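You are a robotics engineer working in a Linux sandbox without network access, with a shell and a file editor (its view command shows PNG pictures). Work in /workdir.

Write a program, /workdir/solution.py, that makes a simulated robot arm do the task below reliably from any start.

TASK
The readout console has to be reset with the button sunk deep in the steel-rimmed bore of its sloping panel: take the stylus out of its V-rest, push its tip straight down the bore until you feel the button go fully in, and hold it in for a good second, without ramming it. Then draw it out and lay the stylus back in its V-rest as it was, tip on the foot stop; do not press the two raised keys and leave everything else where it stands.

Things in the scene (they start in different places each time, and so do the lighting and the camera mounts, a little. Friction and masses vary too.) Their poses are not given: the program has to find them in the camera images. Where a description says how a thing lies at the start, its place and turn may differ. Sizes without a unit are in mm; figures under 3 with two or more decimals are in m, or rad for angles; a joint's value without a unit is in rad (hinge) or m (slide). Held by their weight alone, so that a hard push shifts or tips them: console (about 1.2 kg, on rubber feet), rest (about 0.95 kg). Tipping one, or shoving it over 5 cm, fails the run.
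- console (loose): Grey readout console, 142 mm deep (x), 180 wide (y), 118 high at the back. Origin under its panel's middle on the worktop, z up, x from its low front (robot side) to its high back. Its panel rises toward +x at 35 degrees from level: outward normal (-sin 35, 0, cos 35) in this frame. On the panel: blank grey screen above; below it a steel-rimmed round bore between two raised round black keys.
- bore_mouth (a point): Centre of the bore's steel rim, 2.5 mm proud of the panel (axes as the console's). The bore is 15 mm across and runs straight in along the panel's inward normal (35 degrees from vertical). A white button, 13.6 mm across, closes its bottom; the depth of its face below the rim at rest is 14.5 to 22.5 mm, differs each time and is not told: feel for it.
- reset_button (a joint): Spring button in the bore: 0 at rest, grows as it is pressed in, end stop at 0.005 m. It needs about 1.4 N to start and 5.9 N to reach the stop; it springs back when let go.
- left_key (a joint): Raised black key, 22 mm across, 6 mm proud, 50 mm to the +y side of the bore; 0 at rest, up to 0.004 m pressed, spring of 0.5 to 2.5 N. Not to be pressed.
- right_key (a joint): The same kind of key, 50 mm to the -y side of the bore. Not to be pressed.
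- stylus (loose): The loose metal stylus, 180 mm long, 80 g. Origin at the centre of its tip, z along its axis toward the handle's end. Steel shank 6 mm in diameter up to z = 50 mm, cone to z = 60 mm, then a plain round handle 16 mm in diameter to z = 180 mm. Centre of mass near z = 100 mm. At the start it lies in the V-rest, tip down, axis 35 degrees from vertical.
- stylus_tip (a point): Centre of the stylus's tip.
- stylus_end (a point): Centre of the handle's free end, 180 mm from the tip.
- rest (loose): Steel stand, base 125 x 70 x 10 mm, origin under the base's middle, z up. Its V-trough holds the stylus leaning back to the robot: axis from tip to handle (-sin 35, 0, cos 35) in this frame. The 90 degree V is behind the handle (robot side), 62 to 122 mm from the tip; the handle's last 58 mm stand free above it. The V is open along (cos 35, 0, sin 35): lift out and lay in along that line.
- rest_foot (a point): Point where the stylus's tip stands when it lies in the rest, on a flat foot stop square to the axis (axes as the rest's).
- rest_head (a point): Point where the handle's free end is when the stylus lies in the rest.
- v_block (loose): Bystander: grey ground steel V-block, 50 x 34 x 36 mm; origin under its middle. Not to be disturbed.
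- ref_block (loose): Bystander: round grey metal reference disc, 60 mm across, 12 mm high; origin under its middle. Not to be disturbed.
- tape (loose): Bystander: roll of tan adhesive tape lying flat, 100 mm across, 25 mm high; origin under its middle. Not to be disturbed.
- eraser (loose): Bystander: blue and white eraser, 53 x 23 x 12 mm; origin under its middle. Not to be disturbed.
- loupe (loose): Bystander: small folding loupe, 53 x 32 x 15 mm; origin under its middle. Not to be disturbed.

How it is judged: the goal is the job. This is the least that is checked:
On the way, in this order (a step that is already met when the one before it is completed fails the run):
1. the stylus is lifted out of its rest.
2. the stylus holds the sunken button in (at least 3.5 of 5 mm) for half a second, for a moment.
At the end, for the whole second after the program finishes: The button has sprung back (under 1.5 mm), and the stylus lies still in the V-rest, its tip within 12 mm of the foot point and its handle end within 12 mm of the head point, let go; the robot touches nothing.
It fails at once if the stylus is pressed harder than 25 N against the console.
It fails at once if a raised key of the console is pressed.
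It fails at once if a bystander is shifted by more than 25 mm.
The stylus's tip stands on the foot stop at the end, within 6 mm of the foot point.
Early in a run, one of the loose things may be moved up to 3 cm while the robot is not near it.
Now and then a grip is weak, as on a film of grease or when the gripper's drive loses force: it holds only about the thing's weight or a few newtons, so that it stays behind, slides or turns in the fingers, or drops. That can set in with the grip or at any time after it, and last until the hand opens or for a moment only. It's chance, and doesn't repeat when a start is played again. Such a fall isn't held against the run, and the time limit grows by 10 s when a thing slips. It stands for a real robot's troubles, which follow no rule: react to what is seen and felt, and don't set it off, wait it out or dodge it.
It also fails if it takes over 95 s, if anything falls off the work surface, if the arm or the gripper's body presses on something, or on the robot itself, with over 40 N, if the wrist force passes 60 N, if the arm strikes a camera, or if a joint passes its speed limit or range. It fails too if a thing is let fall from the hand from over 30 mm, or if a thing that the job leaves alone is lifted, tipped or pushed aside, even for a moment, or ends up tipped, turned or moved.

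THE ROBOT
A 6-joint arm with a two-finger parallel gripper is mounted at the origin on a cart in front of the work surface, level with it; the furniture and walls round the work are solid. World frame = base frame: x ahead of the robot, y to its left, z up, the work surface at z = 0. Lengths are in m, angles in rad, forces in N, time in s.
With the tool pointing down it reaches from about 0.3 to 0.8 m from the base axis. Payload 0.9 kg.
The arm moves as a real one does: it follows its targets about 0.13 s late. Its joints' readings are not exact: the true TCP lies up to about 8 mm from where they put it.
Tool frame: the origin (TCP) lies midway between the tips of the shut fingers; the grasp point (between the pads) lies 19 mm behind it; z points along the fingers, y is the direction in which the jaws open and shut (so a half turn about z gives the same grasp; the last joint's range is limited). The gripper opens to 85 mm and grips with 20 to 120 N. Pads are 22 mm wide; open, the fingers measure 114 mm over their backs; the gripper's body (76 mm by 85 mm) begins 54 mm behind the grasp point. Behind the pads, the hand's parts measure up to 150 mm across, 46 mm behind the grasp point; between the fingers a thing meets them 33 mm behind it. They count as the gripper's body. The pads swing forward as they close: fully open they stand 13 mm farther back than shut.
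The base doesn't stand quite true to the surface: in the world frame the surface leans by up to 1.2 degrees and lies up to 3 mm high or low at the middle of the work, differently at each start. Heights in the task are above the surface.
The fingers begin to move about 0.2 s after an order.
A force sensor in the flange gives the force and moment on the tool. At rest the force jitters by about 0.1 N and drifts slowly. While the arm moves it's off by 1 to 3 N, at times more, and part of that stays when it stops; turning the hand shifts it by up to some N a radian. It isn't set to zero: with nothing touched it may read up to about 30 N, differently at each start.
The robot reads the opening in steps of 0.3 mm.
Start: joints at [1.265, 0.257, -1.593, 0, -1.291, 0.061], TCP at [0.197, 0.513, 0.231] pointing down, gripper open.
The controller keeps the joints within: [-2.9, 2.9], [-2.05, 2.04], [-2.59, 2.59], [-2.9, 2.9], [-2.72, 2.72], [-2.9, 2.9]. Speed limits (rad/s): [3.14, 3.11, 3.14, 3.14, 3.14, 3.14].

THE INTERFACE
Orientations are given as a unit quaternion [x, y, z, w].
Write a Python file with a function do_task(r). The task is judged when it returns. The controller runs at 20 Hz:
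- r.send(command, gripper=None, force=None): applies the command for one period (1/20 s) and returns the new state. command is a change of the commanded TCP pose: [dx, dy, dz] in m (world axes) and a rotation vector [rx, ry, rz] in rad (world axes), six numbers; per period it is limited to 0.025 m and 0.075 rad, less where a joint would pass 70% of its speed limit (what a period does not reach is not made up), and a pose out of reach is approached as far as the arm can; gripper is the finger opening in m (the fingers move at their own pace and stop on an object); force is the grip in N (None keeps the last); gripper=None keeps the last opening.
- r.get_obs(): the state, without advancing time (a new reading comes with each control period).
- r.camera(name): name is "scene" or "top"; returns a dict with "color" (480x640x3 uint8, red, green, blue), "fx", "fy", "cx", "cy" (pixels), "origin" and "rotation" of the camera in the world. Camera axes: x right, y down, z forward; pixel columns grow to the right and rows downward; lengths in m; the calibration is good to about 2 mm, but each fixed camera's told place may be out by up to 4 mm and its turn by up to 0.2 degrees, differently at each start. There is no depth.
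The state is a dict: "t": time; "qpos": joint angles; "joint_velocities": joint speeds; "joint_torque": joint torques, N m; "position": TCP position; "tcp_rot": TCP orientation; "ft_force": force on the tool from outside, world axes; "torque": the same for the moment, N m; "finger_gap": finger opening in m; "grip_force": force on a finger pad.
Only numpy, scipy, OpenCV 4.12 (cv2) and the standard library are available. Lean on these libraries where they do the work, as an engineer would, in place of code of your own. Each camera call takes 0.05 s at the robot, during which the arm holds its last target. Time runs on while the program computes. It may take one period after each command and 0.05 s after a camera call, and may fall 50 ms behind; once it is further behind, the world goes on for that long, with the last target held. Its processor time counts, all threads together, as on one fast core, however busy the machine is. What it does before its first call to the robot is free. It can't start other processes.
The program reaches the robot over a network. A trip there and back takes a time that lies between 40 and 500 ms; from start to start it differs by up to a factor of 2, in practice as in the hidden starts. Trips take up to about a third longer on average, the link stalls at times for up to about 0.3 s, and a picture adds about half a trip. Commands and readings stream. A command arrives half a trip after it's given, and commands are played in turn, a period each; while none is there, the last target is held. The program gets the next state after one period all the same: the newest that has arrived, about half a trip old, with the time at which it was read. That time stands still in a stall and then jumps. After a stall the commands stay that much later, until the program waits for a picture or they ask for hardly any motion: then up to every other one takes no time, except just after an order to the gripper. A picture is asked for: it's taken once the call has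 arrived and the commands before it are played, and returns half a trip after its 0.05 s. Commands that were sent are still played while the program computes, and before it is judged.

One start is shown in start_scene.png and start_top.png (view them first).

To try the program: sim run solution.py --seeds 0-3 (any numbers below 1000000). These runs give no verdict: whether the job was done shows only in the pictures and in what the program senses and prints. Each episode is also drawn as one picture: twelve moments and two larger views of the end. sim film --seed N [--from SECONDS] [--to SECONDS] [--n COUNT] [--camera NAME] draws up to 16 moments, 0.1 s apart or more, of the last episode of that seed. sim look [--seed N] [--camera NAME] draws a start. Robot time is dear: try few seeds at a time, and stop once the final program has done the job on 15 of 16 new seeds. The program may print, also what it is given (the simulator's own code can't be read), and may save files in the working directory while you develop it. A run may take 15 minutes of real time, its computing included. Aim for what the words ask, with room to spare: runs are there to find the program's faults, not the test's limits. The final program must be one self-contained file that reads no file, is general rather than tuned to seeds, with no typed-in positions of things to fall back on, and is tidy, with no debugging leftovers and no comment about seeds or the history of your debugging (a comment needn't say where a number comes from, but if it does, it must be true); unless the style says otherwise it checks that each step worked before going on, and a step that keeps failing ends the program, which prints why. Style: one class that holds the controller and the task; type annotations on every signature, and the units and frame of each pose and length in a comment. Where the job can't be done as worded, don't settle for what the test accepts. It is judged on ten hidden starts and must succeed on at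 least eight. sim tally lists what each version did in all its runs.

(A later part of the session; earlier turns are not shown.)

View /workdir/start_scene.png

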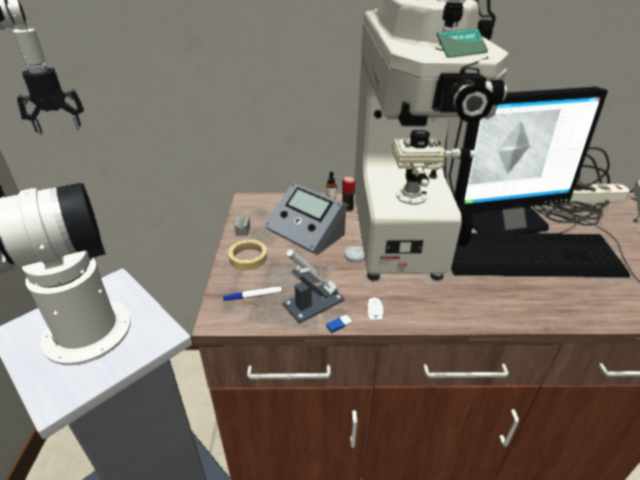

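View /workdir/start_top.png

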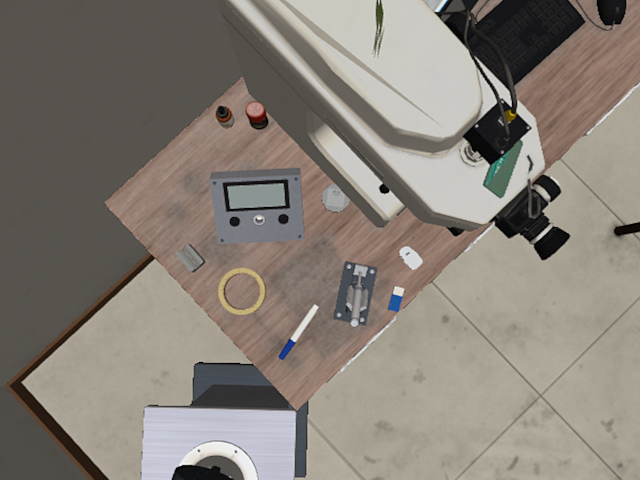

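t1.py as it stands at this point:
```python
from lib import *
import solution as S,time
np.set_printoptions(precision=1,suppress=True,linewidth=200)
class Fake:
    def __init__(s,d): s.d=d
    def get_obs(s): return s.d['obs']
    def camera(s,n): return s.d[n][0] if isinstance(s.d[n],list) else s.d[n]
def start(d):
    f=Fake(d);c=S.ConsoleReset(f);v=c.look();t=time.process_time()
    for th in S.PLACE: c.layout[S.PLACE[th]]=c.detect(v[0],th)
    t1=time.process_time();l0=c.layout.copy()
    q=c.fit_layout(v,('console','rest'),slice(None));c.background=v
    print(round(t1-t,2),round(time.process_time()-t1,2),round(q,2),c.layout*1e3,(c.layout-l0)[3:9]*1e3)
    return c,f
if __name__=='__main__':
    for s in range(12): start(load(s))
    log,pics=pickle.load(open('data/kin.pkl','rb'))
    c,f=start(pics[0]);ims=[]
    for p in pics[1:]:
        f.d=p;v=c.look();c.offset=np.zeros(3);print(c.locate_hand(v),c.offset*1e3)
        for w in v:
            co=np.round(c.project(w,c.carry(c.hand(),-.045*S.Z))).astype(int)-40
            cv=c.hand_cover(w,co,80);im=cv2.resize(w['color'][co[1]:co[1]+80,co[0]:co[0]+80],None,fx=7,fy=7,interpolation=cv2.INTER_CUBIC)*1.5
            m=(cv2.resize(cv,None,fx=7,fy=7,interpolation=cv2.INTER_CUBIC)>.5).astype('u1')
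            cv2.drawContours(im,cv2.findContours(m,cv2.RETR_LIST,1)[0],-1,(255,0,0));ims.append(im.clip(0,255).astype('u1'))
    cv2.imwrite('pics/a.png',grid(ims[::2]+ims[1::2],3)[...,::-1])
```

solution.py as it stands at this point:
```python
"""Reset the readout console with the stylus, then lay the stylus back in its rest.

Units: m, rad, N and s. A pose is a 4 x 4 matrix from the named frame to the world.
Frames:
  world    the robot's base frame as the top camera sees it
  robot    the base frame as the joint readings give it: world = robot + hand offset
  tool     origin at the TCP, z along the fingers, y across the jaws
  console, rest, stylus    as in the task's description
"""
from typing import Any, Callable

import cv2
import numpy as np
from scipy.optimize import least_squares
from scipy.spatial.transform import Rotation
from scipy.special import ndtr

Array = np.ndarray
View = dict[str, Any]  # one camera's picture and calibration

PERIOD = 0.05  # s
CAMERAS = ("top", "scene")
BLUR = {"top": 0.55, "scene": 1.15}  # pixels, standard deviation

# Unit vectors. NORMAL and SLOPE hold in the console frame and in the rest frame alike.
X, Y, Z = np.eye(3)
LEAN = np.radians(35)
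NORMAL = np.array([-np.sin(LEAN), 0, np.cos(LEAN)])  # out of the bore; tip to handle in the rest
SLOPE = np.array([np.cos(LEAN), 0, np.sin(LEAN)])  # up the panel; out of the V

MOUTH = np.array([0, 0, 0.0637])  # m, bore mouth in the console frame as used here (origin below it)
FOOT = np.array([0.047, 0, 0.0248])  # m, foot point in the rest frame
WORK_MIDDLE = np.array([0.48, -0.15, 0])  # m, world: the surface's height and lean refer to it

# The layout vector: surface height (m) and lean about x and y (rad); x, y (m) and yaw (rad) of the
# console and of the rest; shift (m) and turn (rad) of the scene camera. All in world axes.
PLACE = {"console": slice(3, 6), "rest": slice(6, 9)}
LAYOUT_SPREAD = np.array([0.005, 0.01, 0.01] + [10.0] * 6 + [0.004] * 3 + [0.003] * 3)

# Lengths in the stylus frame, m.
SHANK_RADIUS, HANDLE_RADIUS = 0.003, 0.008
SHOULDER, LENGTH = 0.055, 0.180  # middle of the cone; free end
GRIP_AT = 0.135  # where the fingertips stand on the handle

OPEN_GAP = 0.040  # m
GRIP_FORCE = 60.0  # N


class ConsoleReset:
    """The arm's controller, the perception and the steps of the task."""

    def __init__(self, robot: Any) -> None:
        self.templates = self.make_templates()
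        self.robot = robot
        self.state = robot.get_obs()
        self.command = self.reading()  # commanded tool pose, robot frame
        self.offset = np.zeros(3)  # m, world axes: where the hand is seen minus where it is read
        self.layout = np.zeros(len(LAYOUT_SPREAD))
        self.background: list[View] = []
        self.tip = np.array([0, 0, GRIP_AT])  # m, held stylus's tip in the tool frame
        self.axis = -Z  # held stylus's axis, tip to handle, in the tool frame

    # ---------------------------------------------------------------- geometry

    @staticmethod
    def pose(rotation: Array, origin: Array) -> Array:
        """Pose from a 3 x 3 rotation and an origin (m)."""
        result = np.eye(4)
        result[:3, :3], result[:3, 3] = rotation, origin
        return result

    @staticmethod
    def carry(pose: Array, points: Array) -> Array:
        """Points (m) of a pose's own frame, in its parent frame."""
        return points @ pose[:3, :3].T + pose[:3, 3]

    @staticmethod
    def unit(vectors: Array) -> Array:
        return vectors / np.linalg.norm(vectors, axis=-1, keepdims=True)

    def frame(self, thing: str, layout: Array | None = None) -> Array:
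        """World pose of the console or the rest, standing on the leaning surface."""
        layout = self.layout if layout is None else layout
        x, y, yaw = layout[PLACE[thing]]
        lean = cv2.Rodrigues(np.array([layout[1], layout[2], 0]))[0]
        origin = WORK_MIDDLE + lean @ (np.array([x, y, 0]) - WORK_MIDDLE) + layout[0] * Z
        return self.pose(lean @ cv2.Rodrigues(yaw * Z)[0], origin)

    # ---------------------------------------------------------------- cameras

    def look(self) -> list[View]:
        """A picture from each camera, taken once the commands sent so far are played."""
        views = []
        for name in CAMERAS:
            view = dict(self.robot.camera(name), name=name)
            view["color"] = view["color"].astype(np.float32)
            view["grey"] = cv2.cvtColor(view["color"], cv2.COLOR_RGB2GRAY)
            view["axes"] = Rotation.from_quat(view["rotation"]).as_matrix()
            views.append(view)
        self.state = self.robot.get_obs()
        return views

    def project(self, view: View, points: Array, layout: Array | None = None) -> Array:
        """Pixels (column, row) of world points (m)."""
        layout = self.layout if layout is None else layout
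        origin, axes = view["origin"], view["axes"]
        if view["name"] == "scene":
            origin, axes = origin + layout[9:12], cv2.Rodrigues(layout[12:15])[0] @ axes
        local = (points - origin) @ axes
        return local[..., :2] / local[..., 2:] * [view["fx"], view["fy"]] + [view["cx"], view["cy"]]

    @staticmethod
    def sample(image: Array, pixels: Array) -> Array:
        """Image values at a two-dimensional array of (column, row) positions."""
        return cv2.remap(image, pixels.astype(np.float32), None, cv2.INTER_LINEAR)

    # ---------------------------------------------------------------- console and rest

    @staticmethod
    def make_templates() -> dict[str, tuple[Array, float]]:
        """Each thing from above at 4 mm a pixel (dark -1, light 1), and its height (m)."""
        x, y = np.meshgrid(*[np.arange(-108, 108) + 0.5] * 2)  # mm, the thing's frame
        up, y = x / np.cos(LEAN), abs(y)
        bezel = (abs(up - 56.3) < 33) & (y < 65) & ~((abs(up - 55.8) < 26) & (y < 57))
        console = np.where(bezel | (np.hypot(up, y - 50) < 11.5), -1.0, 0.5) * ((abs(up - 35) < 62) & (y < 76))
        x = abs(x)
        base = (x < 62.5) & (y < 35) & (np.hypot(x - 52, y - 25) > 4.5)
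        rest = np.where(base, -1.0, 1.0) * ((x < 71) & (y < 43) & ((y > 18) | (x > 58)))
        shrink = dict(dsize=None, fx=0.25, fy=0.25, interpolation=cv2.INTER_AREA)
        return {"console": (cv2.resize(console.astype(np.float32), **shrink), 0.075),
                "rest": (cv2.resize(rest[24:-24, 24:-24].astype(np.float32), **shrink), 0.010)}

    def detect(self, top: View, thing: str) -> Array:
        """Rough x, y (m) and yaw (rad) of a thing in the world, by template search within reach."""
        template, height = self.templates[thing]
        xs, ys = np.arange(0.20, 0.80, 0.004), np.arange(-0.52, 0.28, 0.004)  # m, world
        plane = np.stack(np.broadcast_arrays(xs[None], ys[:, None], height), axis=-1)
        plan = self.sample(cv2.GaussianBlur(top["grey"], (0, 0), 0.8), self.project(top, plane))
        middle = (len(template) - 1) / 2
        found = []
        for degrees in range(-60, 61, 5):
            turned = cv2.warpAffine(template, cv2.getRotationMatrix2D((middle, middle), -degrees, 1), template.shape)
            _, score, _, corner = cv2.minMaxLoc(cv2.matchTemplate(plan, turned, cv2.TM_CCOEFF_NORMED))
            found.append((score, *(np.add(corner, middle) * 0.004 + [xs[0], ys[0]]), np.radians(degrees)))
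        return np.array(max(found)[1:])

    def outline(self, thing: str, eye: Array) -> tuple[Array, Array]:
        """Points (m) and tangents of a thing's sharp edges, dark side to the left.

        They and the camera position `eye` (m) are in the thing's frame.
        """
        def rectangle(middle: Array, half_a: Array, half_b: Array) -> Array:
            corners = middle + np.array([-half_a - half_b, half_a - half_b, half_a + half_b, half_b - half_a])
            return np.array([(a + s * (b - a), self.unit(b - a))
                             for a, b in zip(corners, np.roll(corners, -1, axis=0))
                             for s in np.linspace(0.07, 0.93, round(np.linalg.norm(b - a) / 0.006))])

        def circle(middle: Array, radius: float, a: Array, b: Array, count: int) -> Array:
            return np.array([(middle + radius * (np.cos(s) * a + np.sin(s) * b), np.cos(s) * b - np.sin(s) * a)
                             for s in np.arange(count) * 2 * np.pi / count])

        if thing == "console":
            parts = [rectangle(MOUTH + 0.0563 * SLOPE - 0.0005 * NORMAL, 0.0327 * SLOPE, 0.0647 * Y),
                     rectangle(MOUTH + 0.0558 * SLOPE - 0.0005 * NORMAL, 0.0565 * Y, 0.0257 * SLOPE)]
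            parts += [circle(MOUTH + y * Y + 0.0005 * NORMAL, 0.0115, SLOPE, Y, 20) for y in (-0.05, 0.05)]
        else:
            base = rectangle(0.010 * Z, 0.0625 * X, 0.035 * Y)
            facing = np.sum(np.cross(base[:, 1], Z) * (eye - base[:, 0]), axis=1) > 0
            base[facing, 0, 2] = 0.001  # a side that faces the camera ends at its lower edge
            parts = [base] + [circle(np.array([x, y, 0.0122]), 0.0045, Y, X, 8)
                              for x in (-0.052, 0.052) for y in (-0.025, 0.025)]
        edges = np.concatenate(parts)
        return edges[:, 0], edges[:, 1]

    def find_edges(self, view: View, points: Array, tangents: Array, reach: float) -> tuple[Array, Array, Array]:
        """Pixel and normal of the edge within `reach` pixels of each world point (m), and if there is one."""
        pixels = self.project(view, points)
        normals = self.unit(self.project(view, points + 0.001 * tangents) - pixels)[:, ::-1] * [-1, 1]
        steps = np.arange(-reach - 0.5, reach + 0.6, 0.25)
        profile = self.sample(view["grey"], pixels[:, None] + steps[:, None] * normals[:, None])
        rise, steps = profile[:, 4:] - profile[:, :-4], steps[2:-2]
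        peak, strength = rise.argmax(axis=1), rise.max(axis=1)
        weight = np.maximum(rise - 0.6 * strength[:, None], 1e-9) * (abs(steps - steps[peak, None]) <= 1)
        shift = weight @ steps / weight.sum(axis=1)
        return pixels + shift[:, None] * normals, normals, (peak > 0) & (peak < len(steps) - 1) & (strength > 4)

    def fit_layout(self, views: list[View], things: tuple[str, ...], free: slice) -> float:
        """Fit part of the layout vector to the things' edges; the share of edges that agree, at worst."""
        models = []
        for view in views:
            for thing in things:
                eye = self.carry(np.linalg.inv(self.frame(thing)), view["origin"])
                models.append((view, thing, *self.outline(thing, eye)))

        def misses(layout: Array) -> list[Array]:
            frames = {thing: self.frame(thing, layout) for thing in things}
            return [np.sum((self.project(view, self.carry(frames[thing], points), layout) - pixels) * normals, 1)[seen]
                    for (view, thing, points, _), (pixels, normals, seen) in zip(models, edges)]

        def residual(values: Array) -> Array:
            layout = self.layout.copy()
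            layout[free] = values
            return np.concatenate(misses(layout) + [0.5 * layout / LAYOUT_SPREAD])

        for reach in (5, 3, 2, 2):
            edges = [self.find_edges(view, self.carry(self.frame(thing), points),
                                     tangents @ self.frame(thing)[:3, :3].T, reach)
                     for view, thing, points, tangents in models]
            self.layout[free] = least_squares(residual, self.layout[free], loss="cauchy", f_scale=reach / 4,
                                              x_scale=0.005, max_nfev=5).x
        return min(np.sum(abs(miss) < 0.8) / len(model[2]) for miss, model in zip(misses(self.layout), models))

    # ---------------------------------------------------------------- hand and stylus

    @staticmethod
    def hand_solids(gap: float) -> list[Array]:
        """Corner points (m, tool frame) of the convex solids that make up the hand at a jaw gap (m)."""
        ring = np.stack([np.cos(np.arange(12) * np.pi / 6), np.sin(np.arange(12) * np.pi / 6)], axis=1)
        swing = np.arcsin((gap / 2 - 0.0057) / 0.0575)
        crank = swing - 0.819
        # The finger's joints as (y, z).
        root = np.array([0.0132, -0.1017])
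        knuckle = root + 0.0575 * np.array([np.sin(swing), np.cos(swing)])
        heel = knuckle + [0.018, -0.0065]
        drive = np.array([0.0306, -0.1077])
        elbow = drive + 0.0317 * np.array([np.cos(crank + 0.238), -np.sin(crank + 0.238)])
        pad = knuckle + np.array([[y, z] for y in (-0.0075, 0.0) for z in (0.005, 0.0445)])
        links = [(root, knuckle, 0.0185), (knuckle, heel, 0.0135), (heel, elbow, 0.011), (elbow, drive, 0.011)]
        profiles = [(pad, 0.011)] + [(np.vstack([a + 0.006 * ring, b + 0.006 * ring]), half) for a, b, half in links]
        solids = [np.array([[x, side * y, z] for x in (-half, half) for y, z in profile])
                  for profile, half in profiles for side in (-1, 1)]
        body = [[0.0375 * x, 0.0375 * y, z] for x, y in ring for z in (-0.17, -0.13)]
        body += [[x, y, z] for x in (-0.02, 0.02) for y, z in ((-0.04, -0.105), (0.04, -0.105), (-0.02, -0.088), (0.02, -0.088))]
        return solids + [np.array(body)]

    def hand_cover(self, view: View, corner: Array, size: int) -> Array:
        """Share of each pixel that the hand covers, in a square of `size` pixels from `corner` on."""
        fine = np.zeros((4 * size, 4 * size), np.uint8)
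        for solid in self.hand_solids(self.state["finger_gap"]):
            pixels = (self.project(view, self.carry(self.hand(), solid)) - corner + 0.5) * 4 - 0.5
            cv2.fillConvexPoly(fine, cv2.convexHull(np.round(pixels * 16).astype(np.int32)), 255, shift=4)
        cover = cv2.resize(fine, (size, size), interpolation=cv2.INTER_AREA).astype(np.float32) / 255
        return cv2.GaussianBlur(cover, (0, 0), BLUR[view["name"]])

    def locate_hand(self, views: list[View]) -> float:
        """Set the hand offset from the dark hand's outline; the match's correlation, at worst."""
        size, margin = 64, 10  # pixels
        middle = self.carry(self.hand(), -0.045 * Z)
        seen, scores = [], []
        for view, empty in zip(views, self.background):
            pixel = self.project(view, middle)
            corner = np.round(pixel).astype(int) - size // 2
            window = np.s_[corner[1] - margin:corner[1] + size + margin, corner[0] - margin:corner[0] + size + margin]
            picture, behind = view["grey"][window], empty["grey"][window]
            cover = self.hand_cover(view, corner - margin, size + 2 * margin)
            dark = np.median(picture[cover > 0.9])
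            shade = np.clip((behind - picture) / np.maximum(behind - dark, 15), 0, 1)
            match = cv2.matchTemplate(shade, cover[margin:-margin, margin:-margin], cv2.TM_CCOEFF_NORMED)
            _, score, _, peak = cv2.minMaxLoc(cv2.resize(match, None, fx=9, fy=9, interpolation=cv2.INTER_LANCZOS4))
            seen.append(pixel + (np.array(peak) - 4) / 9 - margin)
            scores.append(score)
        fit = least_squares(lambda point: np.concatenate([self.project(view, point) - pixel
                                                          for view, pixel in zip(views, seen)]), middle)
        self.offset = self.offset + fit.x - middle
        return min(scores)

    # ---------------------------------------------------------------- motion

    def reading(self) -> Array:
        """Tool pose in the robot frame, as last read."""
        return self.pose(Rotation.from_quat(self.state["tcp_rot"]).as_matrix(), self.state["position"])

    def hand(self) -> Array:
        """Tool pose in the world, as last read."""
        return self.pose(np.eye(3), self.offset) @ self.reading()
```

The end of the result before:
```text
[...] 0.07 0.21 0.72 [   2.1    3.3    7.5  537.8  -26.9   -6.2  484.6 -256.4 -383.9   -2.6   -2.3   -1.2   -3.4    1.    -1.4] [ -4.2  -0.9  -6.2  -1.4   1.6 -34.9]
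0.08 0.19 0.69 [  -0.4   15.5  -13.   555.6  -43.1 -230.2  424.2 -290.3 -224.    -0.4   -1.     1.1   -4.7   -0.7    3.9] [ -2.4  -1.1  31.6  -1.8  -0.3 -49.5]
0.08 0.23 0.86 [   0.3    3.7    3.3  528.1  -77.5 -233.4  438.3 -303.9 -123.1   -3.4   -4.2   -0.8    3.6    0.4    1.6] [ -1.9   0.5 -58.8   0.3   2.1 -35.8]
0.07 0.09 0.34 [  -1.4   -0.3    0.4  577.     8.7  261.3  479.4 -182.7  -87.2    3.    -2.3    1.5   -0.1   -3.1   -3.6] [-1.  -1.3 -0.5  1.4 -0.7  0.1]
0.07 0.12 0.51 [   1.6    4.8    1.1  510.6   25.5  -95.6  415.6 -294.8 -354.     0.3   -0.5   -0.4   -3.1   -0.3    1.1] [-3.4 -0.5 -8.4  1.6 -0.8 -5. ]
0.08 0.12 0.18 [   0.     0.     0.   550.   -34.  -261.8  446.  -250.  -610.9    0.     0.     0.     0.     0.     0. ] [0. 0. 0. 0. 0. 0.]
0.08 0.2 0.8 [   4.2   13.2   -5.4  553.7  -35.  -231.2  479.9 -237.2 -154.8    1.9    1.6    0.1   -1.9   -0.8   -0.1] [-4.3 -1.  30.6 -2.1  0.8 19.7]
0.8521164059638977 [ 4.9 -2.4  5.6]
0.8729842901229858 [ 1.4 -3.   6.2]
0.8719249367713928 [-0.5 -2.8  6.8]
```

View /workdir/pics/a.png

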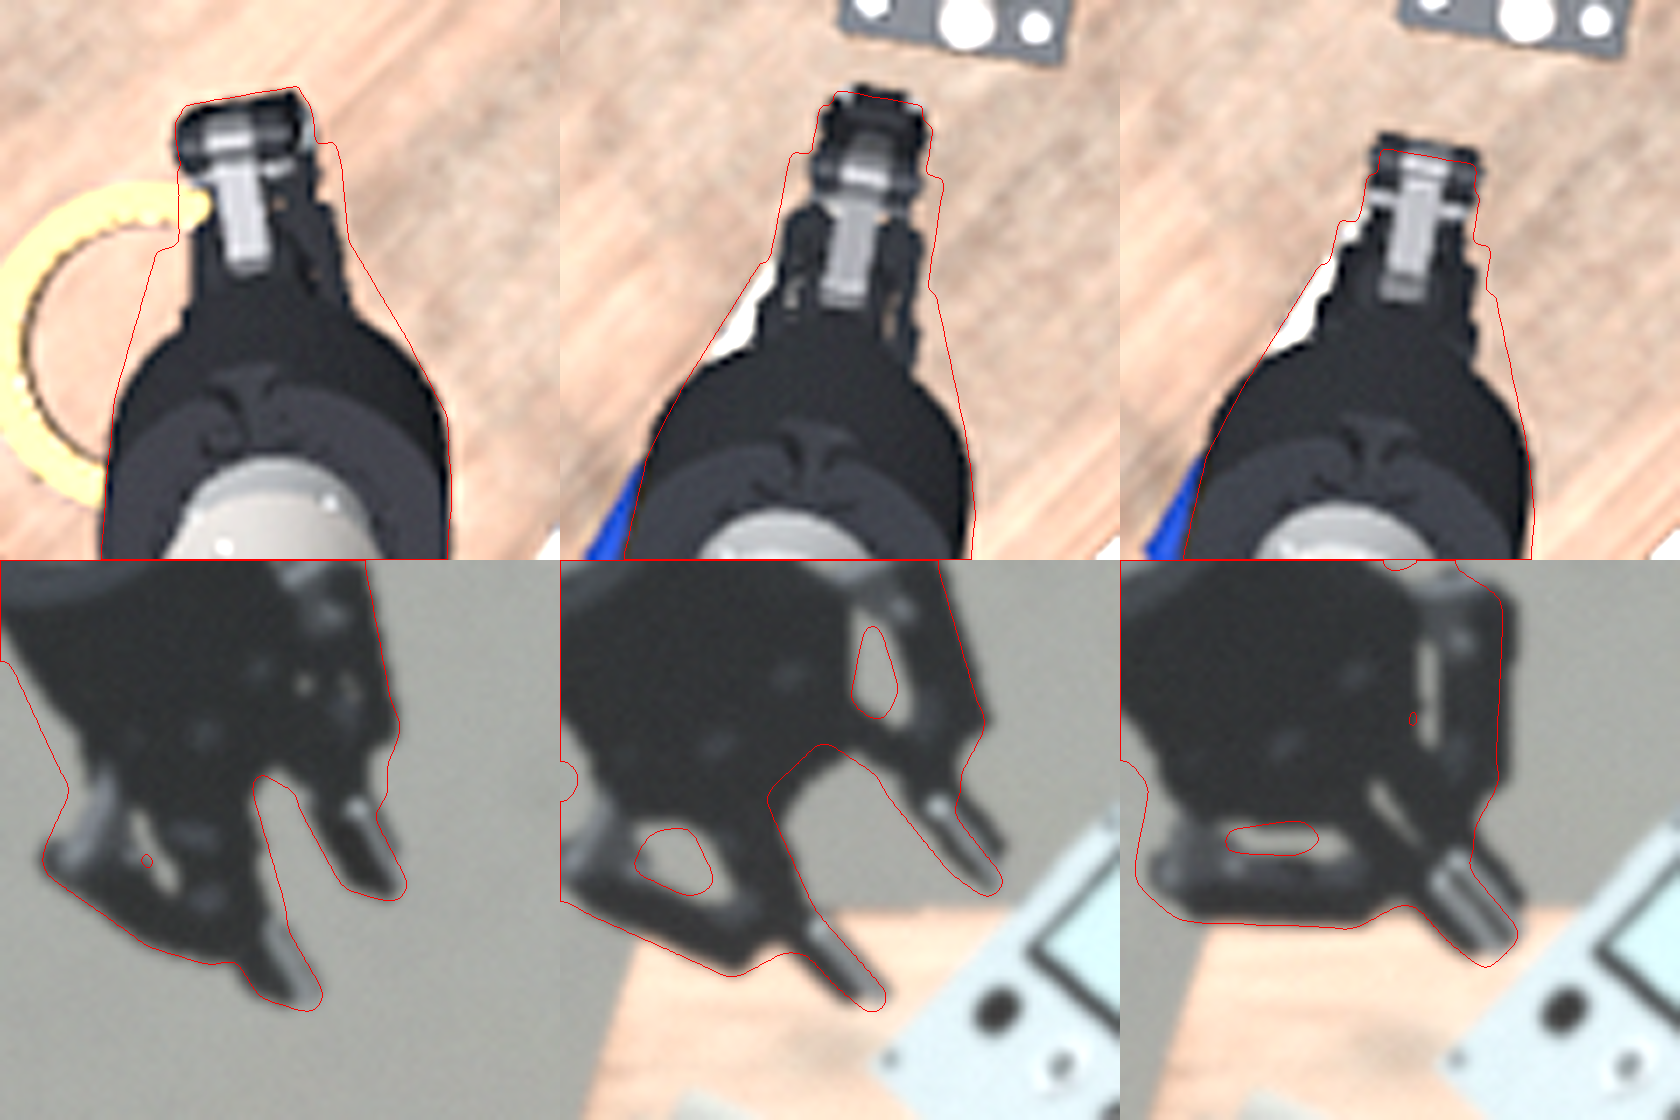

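```bash
cd /workdir; python3 - <<'E'
s=open('solution.py').read()
s=s.replace('''        def residual(values: Array) -> Array:
            layout = self.layout.copy()
            layout[free] = values
''','''        def residual(change: Array) -> Array:
            layout = self.layout.copy()
            layout[free] += change
''')
s=s.replace('''        for reach in (5, 3, 2, 2):''','''        for reach in (5, 4, 2.5, 2):''')
s=s.replace('''            self.layout[free] = least_squares(residual, self.layout[free], loss="cauchy", f_scale=reach / 4,
                                              x_scale=0.005, max_nfev=5).x''','''            self.layout[free] += least_squares(residual, 0 * self.layout[free], loss="soft_l1", f_scale=reach / 6,
                                               x_scale=np.minimum(LAYOUT_SPREAD[free], 0.02), ftol=2e-3).x''')
s=s.replace('''        pad = knuckle + np.array([[y, z] for y in (-0.0075, 0.0) for z in (0.005, 0.0445)])
        links = [(root, knuckle, 0.0185), (knuckle, heel, 0.0135), (heel, elbow, 0.011), (elbow, drive, 0.011)]
''','''        pad = knuckle + np.array([[-0.0075, 0.005], [-0.0075, 0.0445], [0.001, 0.0445], [0.006, 0.005]])
        links = [(root, 0.3 * root + 0.7 * knuckle, 0.0185), (root, knuckle, 0.0135), (knuckle, heel, 0.0135),
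                 (heel, elbow, 0.008), (elbow, drive, 0.008)]
''')
s=s.replace('''        body = [[0.0375 * x, 0.0375 * y, z] for x, y in ring for z in (-0.17, -0.13)]
        body += [[x, y, z] for x in (-0.02, 0.02) for y, z in ((-0.04, -0.105), (0.04, -0.105), (-0.02, -0.088), (0.02, -0.088))]
''','''        body = [[0.0375 * x, 0.0375 * y, z] for x, y in ring for z in (-0.17, -0.135)]
        body += [[x, side * y, z] for x, y, z in ((-0.02, 0.038, -0.108), (0.02, 0.038, -0.108), (-0.015, 0.015, -0.09),
                                                  (0.015, 0.015, -0.09)) for side in (-1, 1)]
''')
s=s.replace('''            match = cv2''','''            changed = np.linalg.norm(view["color"][window] - empty["color"][window], axis=2) > 15
            rim = cv2.getStructuringElement(cv2.MORPH_ELLIPSE, (round(2 * BLUR[view["name"]]) * 2 + 1,) * 2)
            shade = np.maximum(shade, cv2.erode(changed.astype(np.float32), rim))  # takes in the shiny parts
            match = cv2''')
open('solution.py','w').write(s)
E
python3 t1.py
```

View /workdir/pics/a.png

```text
0.09 0.22 0.79 [   4.4   12.3   -6.1  553.8  -35.1 -231.4  479.9 -237.2 -155.5    2.4    2.    -0.2   -1.7   -0.6   -0.2] [-4.2 -1.1 30.4 -2.1  0.8 19.1]
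0.08 0.27 0.79 [  -0.     1.1   10.3  531.2   -7.4  251.8  417.4 -297.5 -423.4   -4.3    5.5   -0.4    0.2    0.5   -1.1] [ -2.8  -1.4 -10.   -0.6   0.5  12.9]
0.08 0.24 0.74 [   0.4   13.9   -9.7  558.8  -20.2 -211.5  486.7 -239.  -585.1    3.4   -1.2    1.7   -2.1   -0.8   -1.4] [ -3.2   1.8 -37.    0.7  -1.   25.7]
0.07 0.21 0.78 [  -0.4    0.9  -24.5  532.6  -50.4  108.7  446.7 -287.  -498.4    0.1   -1.9    1.8   -0.5   -0.1   -1.2] [ -1.4  -0.4 -65.8   0.7  -1.   25.2]
0.08 0.23 0.77 [  -0.1   -4.9    6.6  582.4   11.8 -312.9  453.4 -247.4 -607.8   -1.1    5.    -1.7   -0.     0.9   -3.2] [-3.6 -2.2 36.1 -0.6 -1.4  3. ]
0.07 0.19 0.73 [  -0.7   14.9   -5.7  540.8   -8.7 -144.5  397.5 -296.5 -642.6   -0.8    2.    -0.1   -0.7    0.6   -4.5] [ -1.2   1.3 -57.2  -0.5   1.5 -31.7]
0.08 0.24 0.72 [   2.3    3.2    6.2  537.8  -26.9   -6.3  484.6 -256.4 -384.    -2.3   -2.8   -1.2   -2.9    1.1   -1.1] [ -4.2  -0.9  -6.3  -1.4   1.6 -35. ]
0.07 0.18 0.7 [  -0.6   16.6  -12.3  555.6  -43.  -229.7  424.2 -290.3 -223.9   -0.5   -1.3    0.9   -4.6   -0.8    4.1] [ -2.4  -1.   32.1  -1.8  -0.3 -49.4]
0.07 0.24 0.86 [   0.5   -1.6    3.2  528.2  -77.9 -234.8  438.4 -303.9 -123.4   -3.5    0.2    0.7   -0.6   -0.2    0.6] [ -1.8   0.1 -60.3   0.4   2.1 -36.2]
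0.08 0.24 0.84 [  -0.6   -2.6    4.9  576.4   10.1  198.3  479.9 -183.5  -69.7    1.4   -1.     0.4   -0.8   -1.3   -3.6] [ -1.6   0.1 -63.5   1.9  -1.5  17.6]
0.07 0.23 0.72 [   4.9   10.5    7.1  510.    26.1 -112.3  414.9 -294.7 -391.6   -0.8    1.4   -0.8   -0.7    0.3   -0.8] [ -4.    0.1 -25.1   0.9  -0.7 -42.5]
0.08 0.2 0.76 [  -1.8  -10.3  -10.6  547.9  -36.  -293.4  446.  -251.3 -583.    -0.8    0.8    1.5   -0.3    0.2   -0.9] [ -2.1  -2.  -31.6   0.   -1.3  27.9]
0.08 0.23 0.79 [   4.4   12.6   -5.6  553.7  -35.  -231.3  479.9 -237.2 -155.1    2.2    2.    -0.1   -1.9   -0.8   -0.2] [-4.3 -1.  30.5 -2.1  0.8 19.5]
0.9400476217269897 [ 3.8 -3.1  6.3]
0.8525944948196411 [ 2.2 -3.6  5.1]
0.877824068069458 [ 3.2 -3.   4.8]
```

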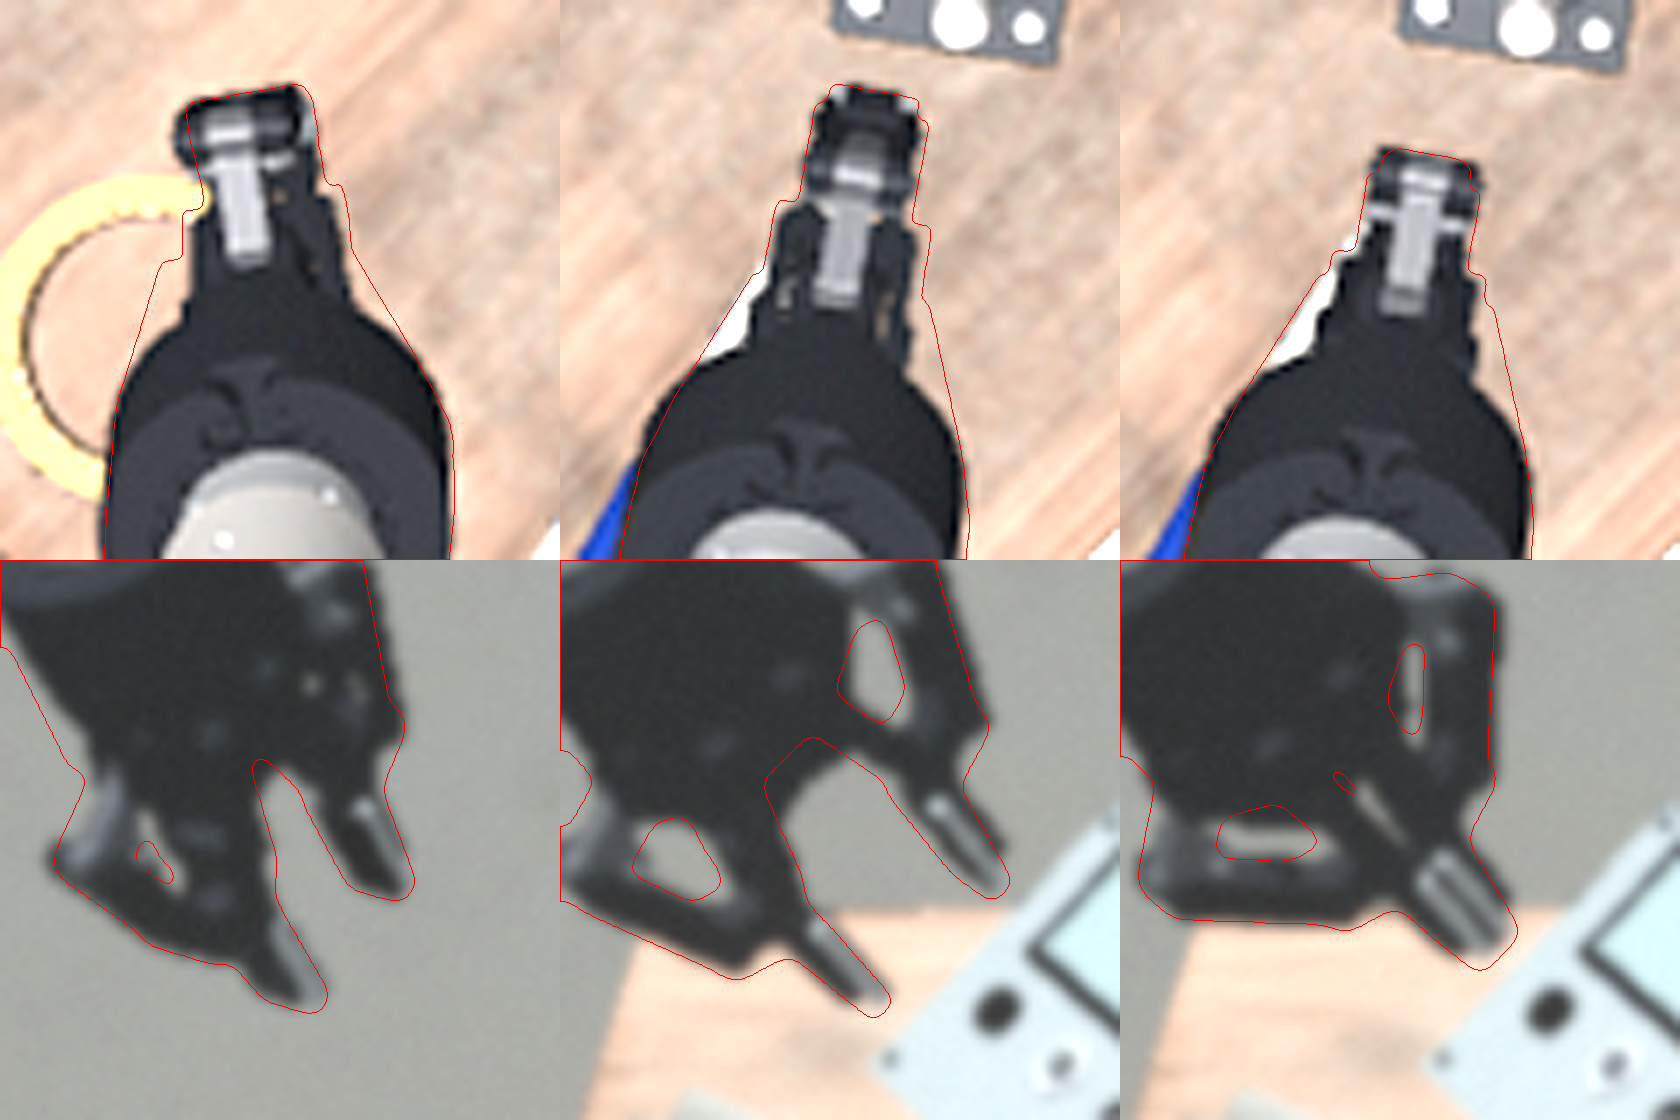

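```bash
cd /workdir; python3 - <<'E'
s=open('solution.py').read()
s=s[:s.index('    # ---------------------------------------------------------------- motion')]
s+='''    def search_stylus(self, views: list[View]) -> tuple[Array, Array]:
        """Rough world tip (m) and axis of the held stylus, however it has slid or turned between the pads."""
        turn, slide = (grid.ravel() for grid in np.meshgrid(np.radians(np.arange(-44, 45)), np.arange(-0.03, 0.05, 0.003)))
        axes = np.stack([np.sin(turn), 0 * turn, -np.cos(turn)], axis=1)
        tips = self.carry(self.hand(), -PAD_MIDDLE * Z - (GRIP_AT + PAD_MIDDLE + slide[:, None]) * axes)
        axes = axes @ self.hand()[:3, :3].T
        along = np.arange(-0.0185, 0.09, 0.003)  # m from the tip
        radius = np.select([along < 0, along < SHOULDER], [0, SHANK_RADIUS], HANDLE_RADIUS)
        score = np.zeros(len(tips))
        for view, empty in zip(views, self.background):
            changed = np.clip(np.linalg.norm(view["color"] - empty["color"], axis=2) / 12 - 0.3, 0, 1)
            points = tips[:, None] + along[:, None] * axes[:, None]
            flank = (radius + 0.008)[:, None] * self.unit(np.cross(axes, tips - view["origin"]))[:, None]
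            on, left, right = (self.sample(changed, self.project(view, points + side * flank)) for side in (0, -1, 1))
            score += on @ np.sign(along) - 0.5 * (left + right) @ (along > 0)
        return tips[score.argmax()], axes[score.argmax()]

    def stylus_strips(self, view: View, pixels: Array, tip: Array, axis: Array, blur: float) -> Array:
        """Share of each pixel covered by each evenly coloured strip of the stylus; world tip (m) and axis."""
        marks = np.array([0, 0.050, 0.060, 0.100])  # m from the tip: tip, cone's ends, a point of the handle
        sight = self.unit(tip - view["origin"])
        marks[:3] -= 0.8 * abs(sight @ axis) / np.linalg.norm(np.cross(sight, axis)) * np.array([0.003, 0.003, 0.006])
        points = tip + marks[:, None] * axis
        line = self.project(view, points)
        direction = self.unit(line[-1] - line[0])
        along, across = ((pixels - line[0]) @ np.array([direction, [-direction[1], direction[0]]]).T).T
        stations = (line - line[0]) @ direction
        scale = view["fx"] / ((points - view["origin"]) @ view["axes"][:, 2])
        width = np.interp(along, stations, scale * [SHANK_RADIUS, SHANK_RADIUS, HANDLE_RADIUS, HANDLE_RADIUS])
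        strips = np.diff(ndtr((width[:, None] * [-1, -0.4, 0.4, 1] - across[:, None]) / blur), axis=1)
        tip_on, cone_on, handle_on = ndtr((along - stations[:3, None]) / blur)
        whole = strips.sum(axis=1)
        return np.column_stack([whole * (tip_on - cone_on), whole * (cone_on - handle_on), strips * handle_on[:, None]])

    def fit_stylus(self, views: list[View], tip: Array, axis: Array) -> tuple[Array, Array, float]:
        """Refine a world tip (m) and axis by painting the stylus over the empty scene; and the share explained."""
        jaws = self.hand()[:3, 1]
        patches = []
        for view, empty in zip(views, self.background):
            ends = self.project(view, np.array([tip - 0.015 * axis, tip + 0.105 * axis]))
            band = np.zeros(view["grey"].shape, np.uint8)
            cv2.line(band, *np.round(ends).astype(int).tolist(), 1, 17)
            rows, columns = np.nonzero(band)
            corner = np.array([columns.min(), rows.min()])
            cover = cv2.dilate(self.hand_cover(view, corner, 1 + max(np.ptp(rows), np.ptp(columns))), np.ones((7, 7)))
            free = cover[rows - corner[1], columns - corner[0]] < 0.1
            rows, columns = rows[free], columns[free]
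            patches.append((view, np.column_stack([columns, rows]), view["color"][rows, columns], empty["color"][rows, columns]))
        tilts = np.array([np.cross(axis, jaws), jaws])

        def misfit(change: Array, softer: float) -> list[Array]:
            result = []
            for view, pixels, picture, behind in patches:
                strips = self.stylus_strips(view, pixels, tip + change[:3], self.unit(axis + change[3:] @ tilts),
                                            np.hypot(BLUR[view["name"]], softer))
                front = picture - (1 - strips.sum(axis=1, keepdims=True)) * behind
                colours = np.linalg.solve(strips.T @ strips + 1e-3 * np.eye(5), strips.T @ front)
                result.append((front - strips @ colours).ravel())
            return result

        def residual(change: Array, softer: float) -> Array:
            return np.concatenate(misfit(change, softer) + [change[3:] * [100, 1500]])

        change = np.zeros(5)
        for softer in (1.0, 0.0):
            change = least_squares(residual, change, args=(softer,), loss="soft_l1", f_scale=8,
                                   x_scale=[0.005] * 3 + [0.05] * 2, ftol=1e-3, max_nfev=20).x
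        explained = min(1 - np.sum(left ** 2) / np.sum((picture - behind) ** 2)
                        for left, (_, _, picture, behind) in zip(misfit(change, 0), patches))
        return tip + change[:3], self.unit(axis + change[3:] @ tilts), explained

    # ---------------------------------------------------------------- motion

    def reading(self) -> Array:
        """Tool pose in the robot frame, as last read."""
        return self.pose(Rotation.from_quat(self.state["tcp_rot"]).as_matrix(), self.state["position"])

    def hand(self) -> Array:
        """Tool pose in the world, as last read."""
        return self.pose(np.eye(3), self.offset) @ self.reading()

    def step(self, target: Array, gap: float | None = None) -> None:
        """Command a tool pose (robot frame) and a jaw gap (m) for one period."""
        turn = Rotation.from_matrix(target[:3, :3] @ self.command[:3, :3].T).as_rotvec()
        self.state = self.robot.send(np.r_[target[:3, 3] - self.command[:3, 3], turn], gripper=gap, force=GRIP_FORCE)
        self.command = target

    def wait(self, seconds: float, gap: float | None = None) -> None:
        for _ in range(round(seconds / PERIOD)):
            self.step(self.command, gap)

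    def move(self, target: Array, speed: float) -> None:
        """Go straight to a world tool pose at a mean speed (m/s), starting and stopping softly."""
        start = self.command
        shift = target[:3, 3] - self.offset - start[:3, 3]
        turn = Rotation.from_matrix(target[:3, :3] @ start[:3, :3].T).as_rotvec()
        count = int(np.ceil(max(np.linalg.norm(shift) / speed, np.linalg.norm(turn) / TURN_SPEED, 0.4) / PERIOD))
        for share in 0.5 - 0.5 * np.cos(np.pi * np.arange(1, count + 1) / count):
            self.step(self.pose(cv2.Rodrigues(share * turn)[0] @ start[:3, :3], start[:3, 3] + share * shift))

    def settle(self) -> None:
        """Wait until the readings show the arm standing at its commanded pose."""
        for _ in range(40):
            lag = np.linalg.norm(self.command[:3, 3] - self.state["position"])
            if lag < 0.002 and max(abs(self.state["joint_velocities"])) < 0.006:
                return
            self.step(self.command)

    def holding(self, thing: str, tip: Array) -> Array:
        """World tool pose that puts the held stylus along a thing's NORMAL, its tip at `tip` (m, the thing's frame)."""
        frame = self.frame(thing)
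        turn = Rotation.align_vectors([NORMAL, SLOPE], [self.axis, -Y], weights=[np.inf, 1])[0].as_matrix()
        return frame @ self.pose(turn, tip - turn @ self.tip)

    def measure(self, tag) -> None:
        self.wait(0.2)
        views = self.look()
        self.settle()
        t0, a0 = self.search_stylus(views)
        tip, axis, q = self.fit_stylus(views, t0, a0)
        inv = np.linalg.inv(self.hand())
        self.tip, self.axis = self.carry(inv, tip), inv[:3, :3] @ axis
        print(tag, round(self.state["t"], 1), "coarse", (self.carry(inv, t0) * 1e3).round(1), "tip", (self.tip * 1e3).round(1), "axis", np.degrees(self.axis[:2]).round(1), round(q, 2), "gap", self.state["finger_gap"], self.state["grip_force"])
        return views

    def probe(self, direction, distance, limit, speed, lead):
        self.settle()
        forces = []
        for _ in range(4):
            self.wait(PERIOD)
            forces.append(self.state["ft_force"])
        zero = np.mean(forces, axis=0)
        start, origin, gone = self.command, self.state["position"], 0.0
        for i in range(300):
            force = (zero - self.state["ft_force"]) @ direction
            reached = (self.state["position"] - origin) @ direction
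            if i % 3 == 0: print("  %.2f cmd %.2f read %.2f F %.2f" % (self.state["t"], gone * 1e3, reached * 1e3, force), (self.state["ft_force"] - zero + force * direction).round(1))
            if force > limit or reached > distance - 0.0005:
                break
            gone = max(gone, min(gone + speed * PERIOD, reached + lead, distance))
            self.step(self.pose(start[:3, :3], start[:3, 3] + gone * direction))
        for i in range(5):
            self.wait(0.3)
            print("  hold", round(gone * 1e3, 2), ((self.state["position"] - origin) @ direction * 1e3).round(2), ((zero - self.state["ft_force"]) @ direction).round(2))

    def run(self) -> None:
        views = self.background = self.look()
        for thing in PLACE:
            self.layout[PLACE[thing]] = self.detect(views[0], thing)
        print("layout", self.fit_layout(views, tuple(PLACE), slice(None)), (self.layout * 1e3).round(1))
        self.wait(PERIOD, OPEN_GAP)
        ready = self.holding("rest", FOOT + 0.075 * NORMAL)
        turn = Rotation.from_matrix(ready[:3, :3] @ self.command[:3, :3].T).as_rotvec()
        self.move(self.pose(cv2.Rodrigues(0.5 * turn)[0] @ self.command[:3, :3], [0.39, 0.1, 0.27]), 0.25)
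        self.move(ready, 0.25)
        self.wait(0.3)
        views = self.look()
        self.settle()
        old = self.layout.copy()
        print("rest", self.fit_layout(views, ("rest",), PLACE["rest"]), (self.layout - old)[6:9] * 1e3)
        print("hand", self.locate_hand(views), self.offset * 1e3, self.state["t"])
        self.move(self.holding("rest", FOOT + 0.06 * NORMAL + 0.001 * SLOPE), 0.06)
        self.move(self.holding("rest", FOOT + 0.001 * SLOPE), 0.06)
        self.settle()
        f0 = self.state["ft_force"]
        self.wait(1.3, 0.0)
        grasp = self.hand()
        print("grip", self.state["finger_gap"], self.state["grip_force"], (self.state["ft_force"] - f0) @ grasp[:3, :3])
        self.move(self.holding("rest", FOOT + 0.03 * SLOPE + 0.01 * NORMAL), 0.04)
        self.move(self.holding("rest", FOOT + LOOKOUT), 0.08)
        self.measure("lift")
        self.move(self.holding("rest", FOOT + LOOKOUT + 0.05 * Z), 0.1)
        self.move(self.holding("console", MOUTH + 0.07 * NORMAL), 0.15)
        self.move(self.holding("console", MOUTH + 0.02 * NORMAL), 0.1)
        views = self.measure("hover")
        old = self.layout.copy()
        print("console", self.fit_layout(views, ("console",), PLACE["console"]), (self.layout - old)[3:6] * 1e3)
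        self.move(self.holding("console", MOUTH + 0.005 * NORMAL), 0.03)
        self.measure("near")
        self.probe(-self.frame("console")[:3, :3] @ NORMAL, 0.036, 7.5, 0.008, 0.003)
        self.look()
        self.move(self.holding("console", MOUTH + 0.02 * NORMAL), 0.03)
        self.measure("out")
        self.move(self.holding("console", MOUTH + 0.07 * NORMAL), 0.1)
        self.move(self.holding("rest", FOOT + LOOKOUT + 0.05 * Z), 0.15)
        self.move(self.holding("rest", FOOT + LOOKOUT), 0.1)
        self.measure("back")
        print("vs grasp", self.carry(np.linalg.inv(grasp), self.holding("rest", FOOT)[:3, 3]) * 1e3)
        self.move(self.holding("rest", FOOT + 0.025 * SLOPE + 0.005 * NORMAL), 0.06)
        self.move(self.holding("rest", FOOT + 0.002 * SLOPE + 0.005 * NORMAL), 0.03)
        self.probe(-self.frame("rest")[:3, :3] @ NORMAL, 0.008, 2, 0.004, 0.001)
        self.wait(1.0, OPEN_GAP)
        self.tip, self.axis = GRIP_AT * Z, -Z
        self.move(self.holding("rest", FOOT + 0.08 * NORMAL), 0.08)
        self.wait(0.3)
        self.look()


def do_task(r: Any) -> None:
    ConsoleReset(r).run()
'''
s=s.replace('''OPEN_GAP =''','''PAD_MIDDLE = 0.019  # m behind the TCP
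LOOKOUT = 0.040 * SLOPE + 0.030 * Y + 0.020 * NORMAL
TURN_SPEED = 0.7
OPEN_GAP =''')
open('solution.py','w').write(s)
E
cat > mk.py <<'E'
# builds dev.py = solution.py + a recorder of everything sensed
import sys
s=open('solution.py').read()
s+='''

_plain = do_task
class _Rec:
    def __init__(s, r): s.r=r; s.log=[]; s.pics=[]
    def get_obs(s): return s.r.get_obs()
    def send(s, c, gripper=None, force=None):
        o=s.r.send(c, gripper=gripper, force=force); s.log.append((c,gripper,o)); return o
    def camera(s, n):
        c=s.r.camera(n); s.pics.append((n,c,len(s.log),s.r.get_obs())); return c
def do_task(r):
    import pickle, time
    np.set_printoptions(precision=2, suppress=True, linewidth=200)
    rec=_Rec(r)
    try: _plain(rec)
    finally:
        name='/workdir/data/run_%d.pkl' % (time.time_ns()//1000%10**10)
        print('log', name, 't', round(r.get_obs()['t'],1)); pickle.dump((rec.log,rec.pics),open(name,'wb'))
'''
if len(sys.argv)>1: s+=open(sys.argv[1]).read()
open('dev.py','w').write(s)
E
python3 mk.py; sim run dev.py --seeds 0
```

```text
seed 0: ran (48.57 s, 0.5 s of it while the program computed)
  peaks (forces smoothed over 0.04 s; joint_speed as a share of its limit): {'wrist_N': 4.57, 'joint_speed': 0.5}
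  printed:
    layout 0.7857142857142857 [   4.4   12.6   -5.6  553.7  -35.  -231.3  479.9 -237.2 -155.1    2.2    2.    -0.1   -1.9   -0.8   -0.2]
    rest 0.7857142857142857 [ 0.08  0.03 -0.47]
    hand 0.8660678267478943 [ 0.75 -3.69  7.3 ] 6.8
    grip 0.015198 26.90531015396118 [ 0.8   0.13 -0.59]
    lift 12.7 coarse [  0.  -0. 141.] tip [ -0.5  -0.9 130.8] axis [ 1.7 -1.4] 0.33 gap 0.015198 26.881049126386642
    hover 16.2 coarse [-93.6  -0.  149.8] tip [-89.1  -3.  172.7] axis [14.6 -0.1] 0.37 gap 0.015198 26.878384351730347
    console 0.9876543209876543 [  2.75 -17.04   0.19]
    near 20.1 coarse [ -9.1   0.  110.7] tip [ -3.4  -2.  120.9] axis [-2.3  0. ] 0.32 gap 0.015198 26.880023181438446
      20.44 cmd 0.00 read 0.00 F -0.07 [0.1 0.1 0.1]
      20.61 cmd 1.20 read -0.00 F 0.10 [ 0. -0.  0.]
      20.77 cmd 2.40 read -0.01 F 0.07 [ 0. -0.  0.]
      20.92 cmd 3.00 read -0.01 F 0.15 [-0.1  0.1 -0.1]
      21.05 cmd 3.00 read -0.08 F 0.29 [ 0.  -0.2  0. ]
      21.17 cmd 3.00 read 0.13 F 0.71 [ 0.4 -0.2  0.3]
      21.29 cmd 3.75 read 1.52 F 0.59 [0.1 0.2 0.1]
      21.50 cmd 4.95 read 2.60 F 0.77 [0.1 0.1 0.1]
      21.62 cmd 5.68 read 2.72 F 0.56 [0.1 0.1 0.1]
      21.80 cmd 6.07 read 3.37 F 0.55 [0.4 0.3 0.3]
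      21.98 cmd 7.15 read 4.79 F 1.26 [ 0.2 -0.2  0.1]
      22.12 cmd 8.35 read 5.55 F 1.05 [ 0.2 -0.3  0.2]
      22.15 cmd 8.57 read 5.57 F 1.01 [-0.  -0.1 -0. ]
      22.41 cmd 8.97 read 6.78 F 0.82 [ 0.4 -0.   0.3]
      22.57 cmd 10.17 read 7.39 F 1.12 [ 0.2 -0.1  0.2]
      22.68 cmd 10.52 read 7.77 F 0.64 [ 0.  -0.8  0.1]
      22.86 cmd 11.32 read 8.44 F 0.50 [0.4 0.  0.3]
      23.02 cmd 12.10 read 9.60 F 1.26 [ 0.3 -0.8  0.3]
      23.13 cmd 13.18 read 10.32 F 0.83 [ 0.5 -1.2  0.5]
      23.32 cmd 13.74 read 10.99 F 0.89 [ 0.1 -0.7  0.2]
      23.44 cmd 14.29 read 11.51 F 1.02 [ 0.  -0.5  0.1]
      23.62 cmd 15.31 read 12.72 F 0.55 [-0.1 -1.1  0.1]
      23.76 cmd 16.27 read 13.42 F 0.97 [ 0.1 -1.2  0.3]
      23.88 cmd 16.84 read 13.90 F 1.27 [ 0.3 -1.2  0.4]
      24.02 cmd 17.24 read 14.51 F 0.49 [-0.1 -0.7  0. ]
      24.06 cmd 17.71 read 14.71 F 0.09 [-0.3 -1.  -0. ]
      24.38 cmd 18.11 read 16.61 F 0.58 [ 0.5 -1.2  0.5]
      24.50 cmd 19.31 read 16.83 F 0.77 [ 0.2 -1.4  0.4]
      24.64 cmd 20.01 read 17.13 F 1.03 [ 0.3 -0.9  0.3]
      24.76 cmd 20.41 read 17.60 F 1.34 [-0.3 -0.7 -0.1]
      24.96 cmd 21.40 read 18.81 F 1.25 [-0.2 -0.6 -0.1]
      25.11 cmd 22.56 read 19.81 F 0.50 [-0.1 -0.7  0. ]
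      25.27 cmd 23.18 read 20.36 F 0.55 [-0.2 -1.1  0. ]
      25.42 cmd 23.97 read 21.39 F 0.62 [ 0.5 -0.5  0.4]
      25.57 cmd 24.98 read 22.31 F 0.96 [ 0.3 -0.9  0.4]
      25.73 cmd 25.87 read 23.08 F 1.66 [ 0.4 -0.9  0.4]
      25.78 cmd 26.29 read 23.29 F 1.54 [ 0.6 -0.6  0.5]
      25.99 cmd 26.69 read 24.54 F 1.72 [ 0.5 -1.1  0.5]
      26.18 cmd 27.89 read 25.57 F 1.19 [ 0.4 -0.9  0.4]
      26.25 cmd 28.63 read 25.77 F 1.31 [ 0.5 -1.   0.5]
      26.42 cmd 29.16 read 26.32 F 1.16 [ 0.  -1.3  0.2]
      26.62 cmd 30.12 read 27.71 F 0.99 [-0.4 -1.2 -0.1]
      26.77 cmd 31.32 read 28.74 F 0.56 [-0.1 -1.4  0.1]
      26.88 cmd 31.96 read 29.11 F 0.90 [-0.2 -1.5  0.1]
      26.92 cmd 32.27 read 29.27 F 0.78 [-0.2 -1.3  0.1]
      27.21 cmd 32.67 read 31.43 F 0.75 [-0.1 -0.7  0. ]
      27.36 cmd 33.87 read 31.83 F 0.31 [ 0.1 -0.6  0.2]
      27.52 cmd 35.02 read 32.21 F 0.60 [ 0.4 -0.4  0.3]
      27.66 cmd 35.52 read 32.85 F 0.75 [ 0.2 -0.2  0.2]
      27.77 cmd 36.00 read 33.80 F 0.83 [-0.2 -0.8 -0. ]
      27.93 cmd 36.00 read 34.79 F 1.15 [-0.2 -0.6 -0.1]
      28.10 cmd 36.00 read 35.45 F 1.26 [ 0.1 -0.6  0.2]
      hold 36.0 36.11 1.42
      hold 36.0 36.09 1.13
      hold 36.0 36.11 1.06
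      hold 36.0 36.05 1.21
      hold 36.0 36.01 0.78
    out 33.2 coarse [ -4.3   0.  104.9] tip [ -0.9  -4.1 136.2] axis [-2.5  7. ] 0.35 gap 0.015198 26.88164547085762
    back 37.2 coarse [  0.   0. 153.] tip [ -0.7  -3.2 133.5] axis [ 0.7 -0.2] 0.31 gap 0.015198 26.874771863222122
    vs grasp [-0.91  5.41  1.98]
      39.52 cmd 0.00 read 0.00 F 0.06 [ 0. -0.  0.]
      39.68 cmd 0.60 read 0.01 F 0.12 [0.3 0.  0.2]
      39.85 cmd 1.00 read 0.01 F 0.01 [ 0.3 -0.2  0.2]
      39.95 cmd 1.01 read 0.02 F 0.04 [ 0.4 -0.1  0.3]
      40.15 cmd 1.04 read 0.04 F -0.26 [-0.4  0.4 -0.3]
      40.23 cmd 1.05 read 0.05 F -0.21 [-0.3  0.3 -0.3]
      40.43 cmd 1.06 read 0.12 F 0.02 [-0.2  0.3 -0.2]
      40.56 cmd 1.44 read 0.57 F -0.18 [0.2 0.2 0.1]
      40.73 cmd 1.83 read 0.92 F 0.44 [ 0.6 -0.3  0.4]
      40.87 cmd 1.99 read 1.02 F 0.45 [0.4 0.2 0.3]
      40.95 cmd 2.15 read 1.18 F 0.64 [ 0.4 -0.5  0.3]
      41.18 cmd 2.51 read 1.88 F 0.54 [ 1.7 -0.9  1.2]
      41.34 cmd 2.99 read 2.04 F 0.32 [ 1.3 -0.6  1. ]
      41.46 cmd 3.15 read 2.17 F -0.09 [ 1.  -0.7  0.7]
      41.58 cmd 3.36 read 2.43 F 0.12 [ 0.7 -0.9  0.6]
      41.76 cmd 3.79 read 3.03 F 0.26 [ 0.3 -0.4  0.3]
      41.92 cmd 4.19 read 3.23 F -0.04 [ 0.1 -0.8  0.2]
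      42.10 cmd 4.34 read 3.39 F -0.11 [-0.  -0.6  0. ]
      hold 4.45 4.28 3.22
      hold 4.45 4.5 3.27
      hold 4.45 4.5 3.33
      hold 4.45 4.5 3.13
      hold 4.45 4.5 3.31
    log /workdir/data/run_7674993727.pkl t 47.1
seed 0 drawn, picture: /workdir/pics/film_14_0.png
1 run
```

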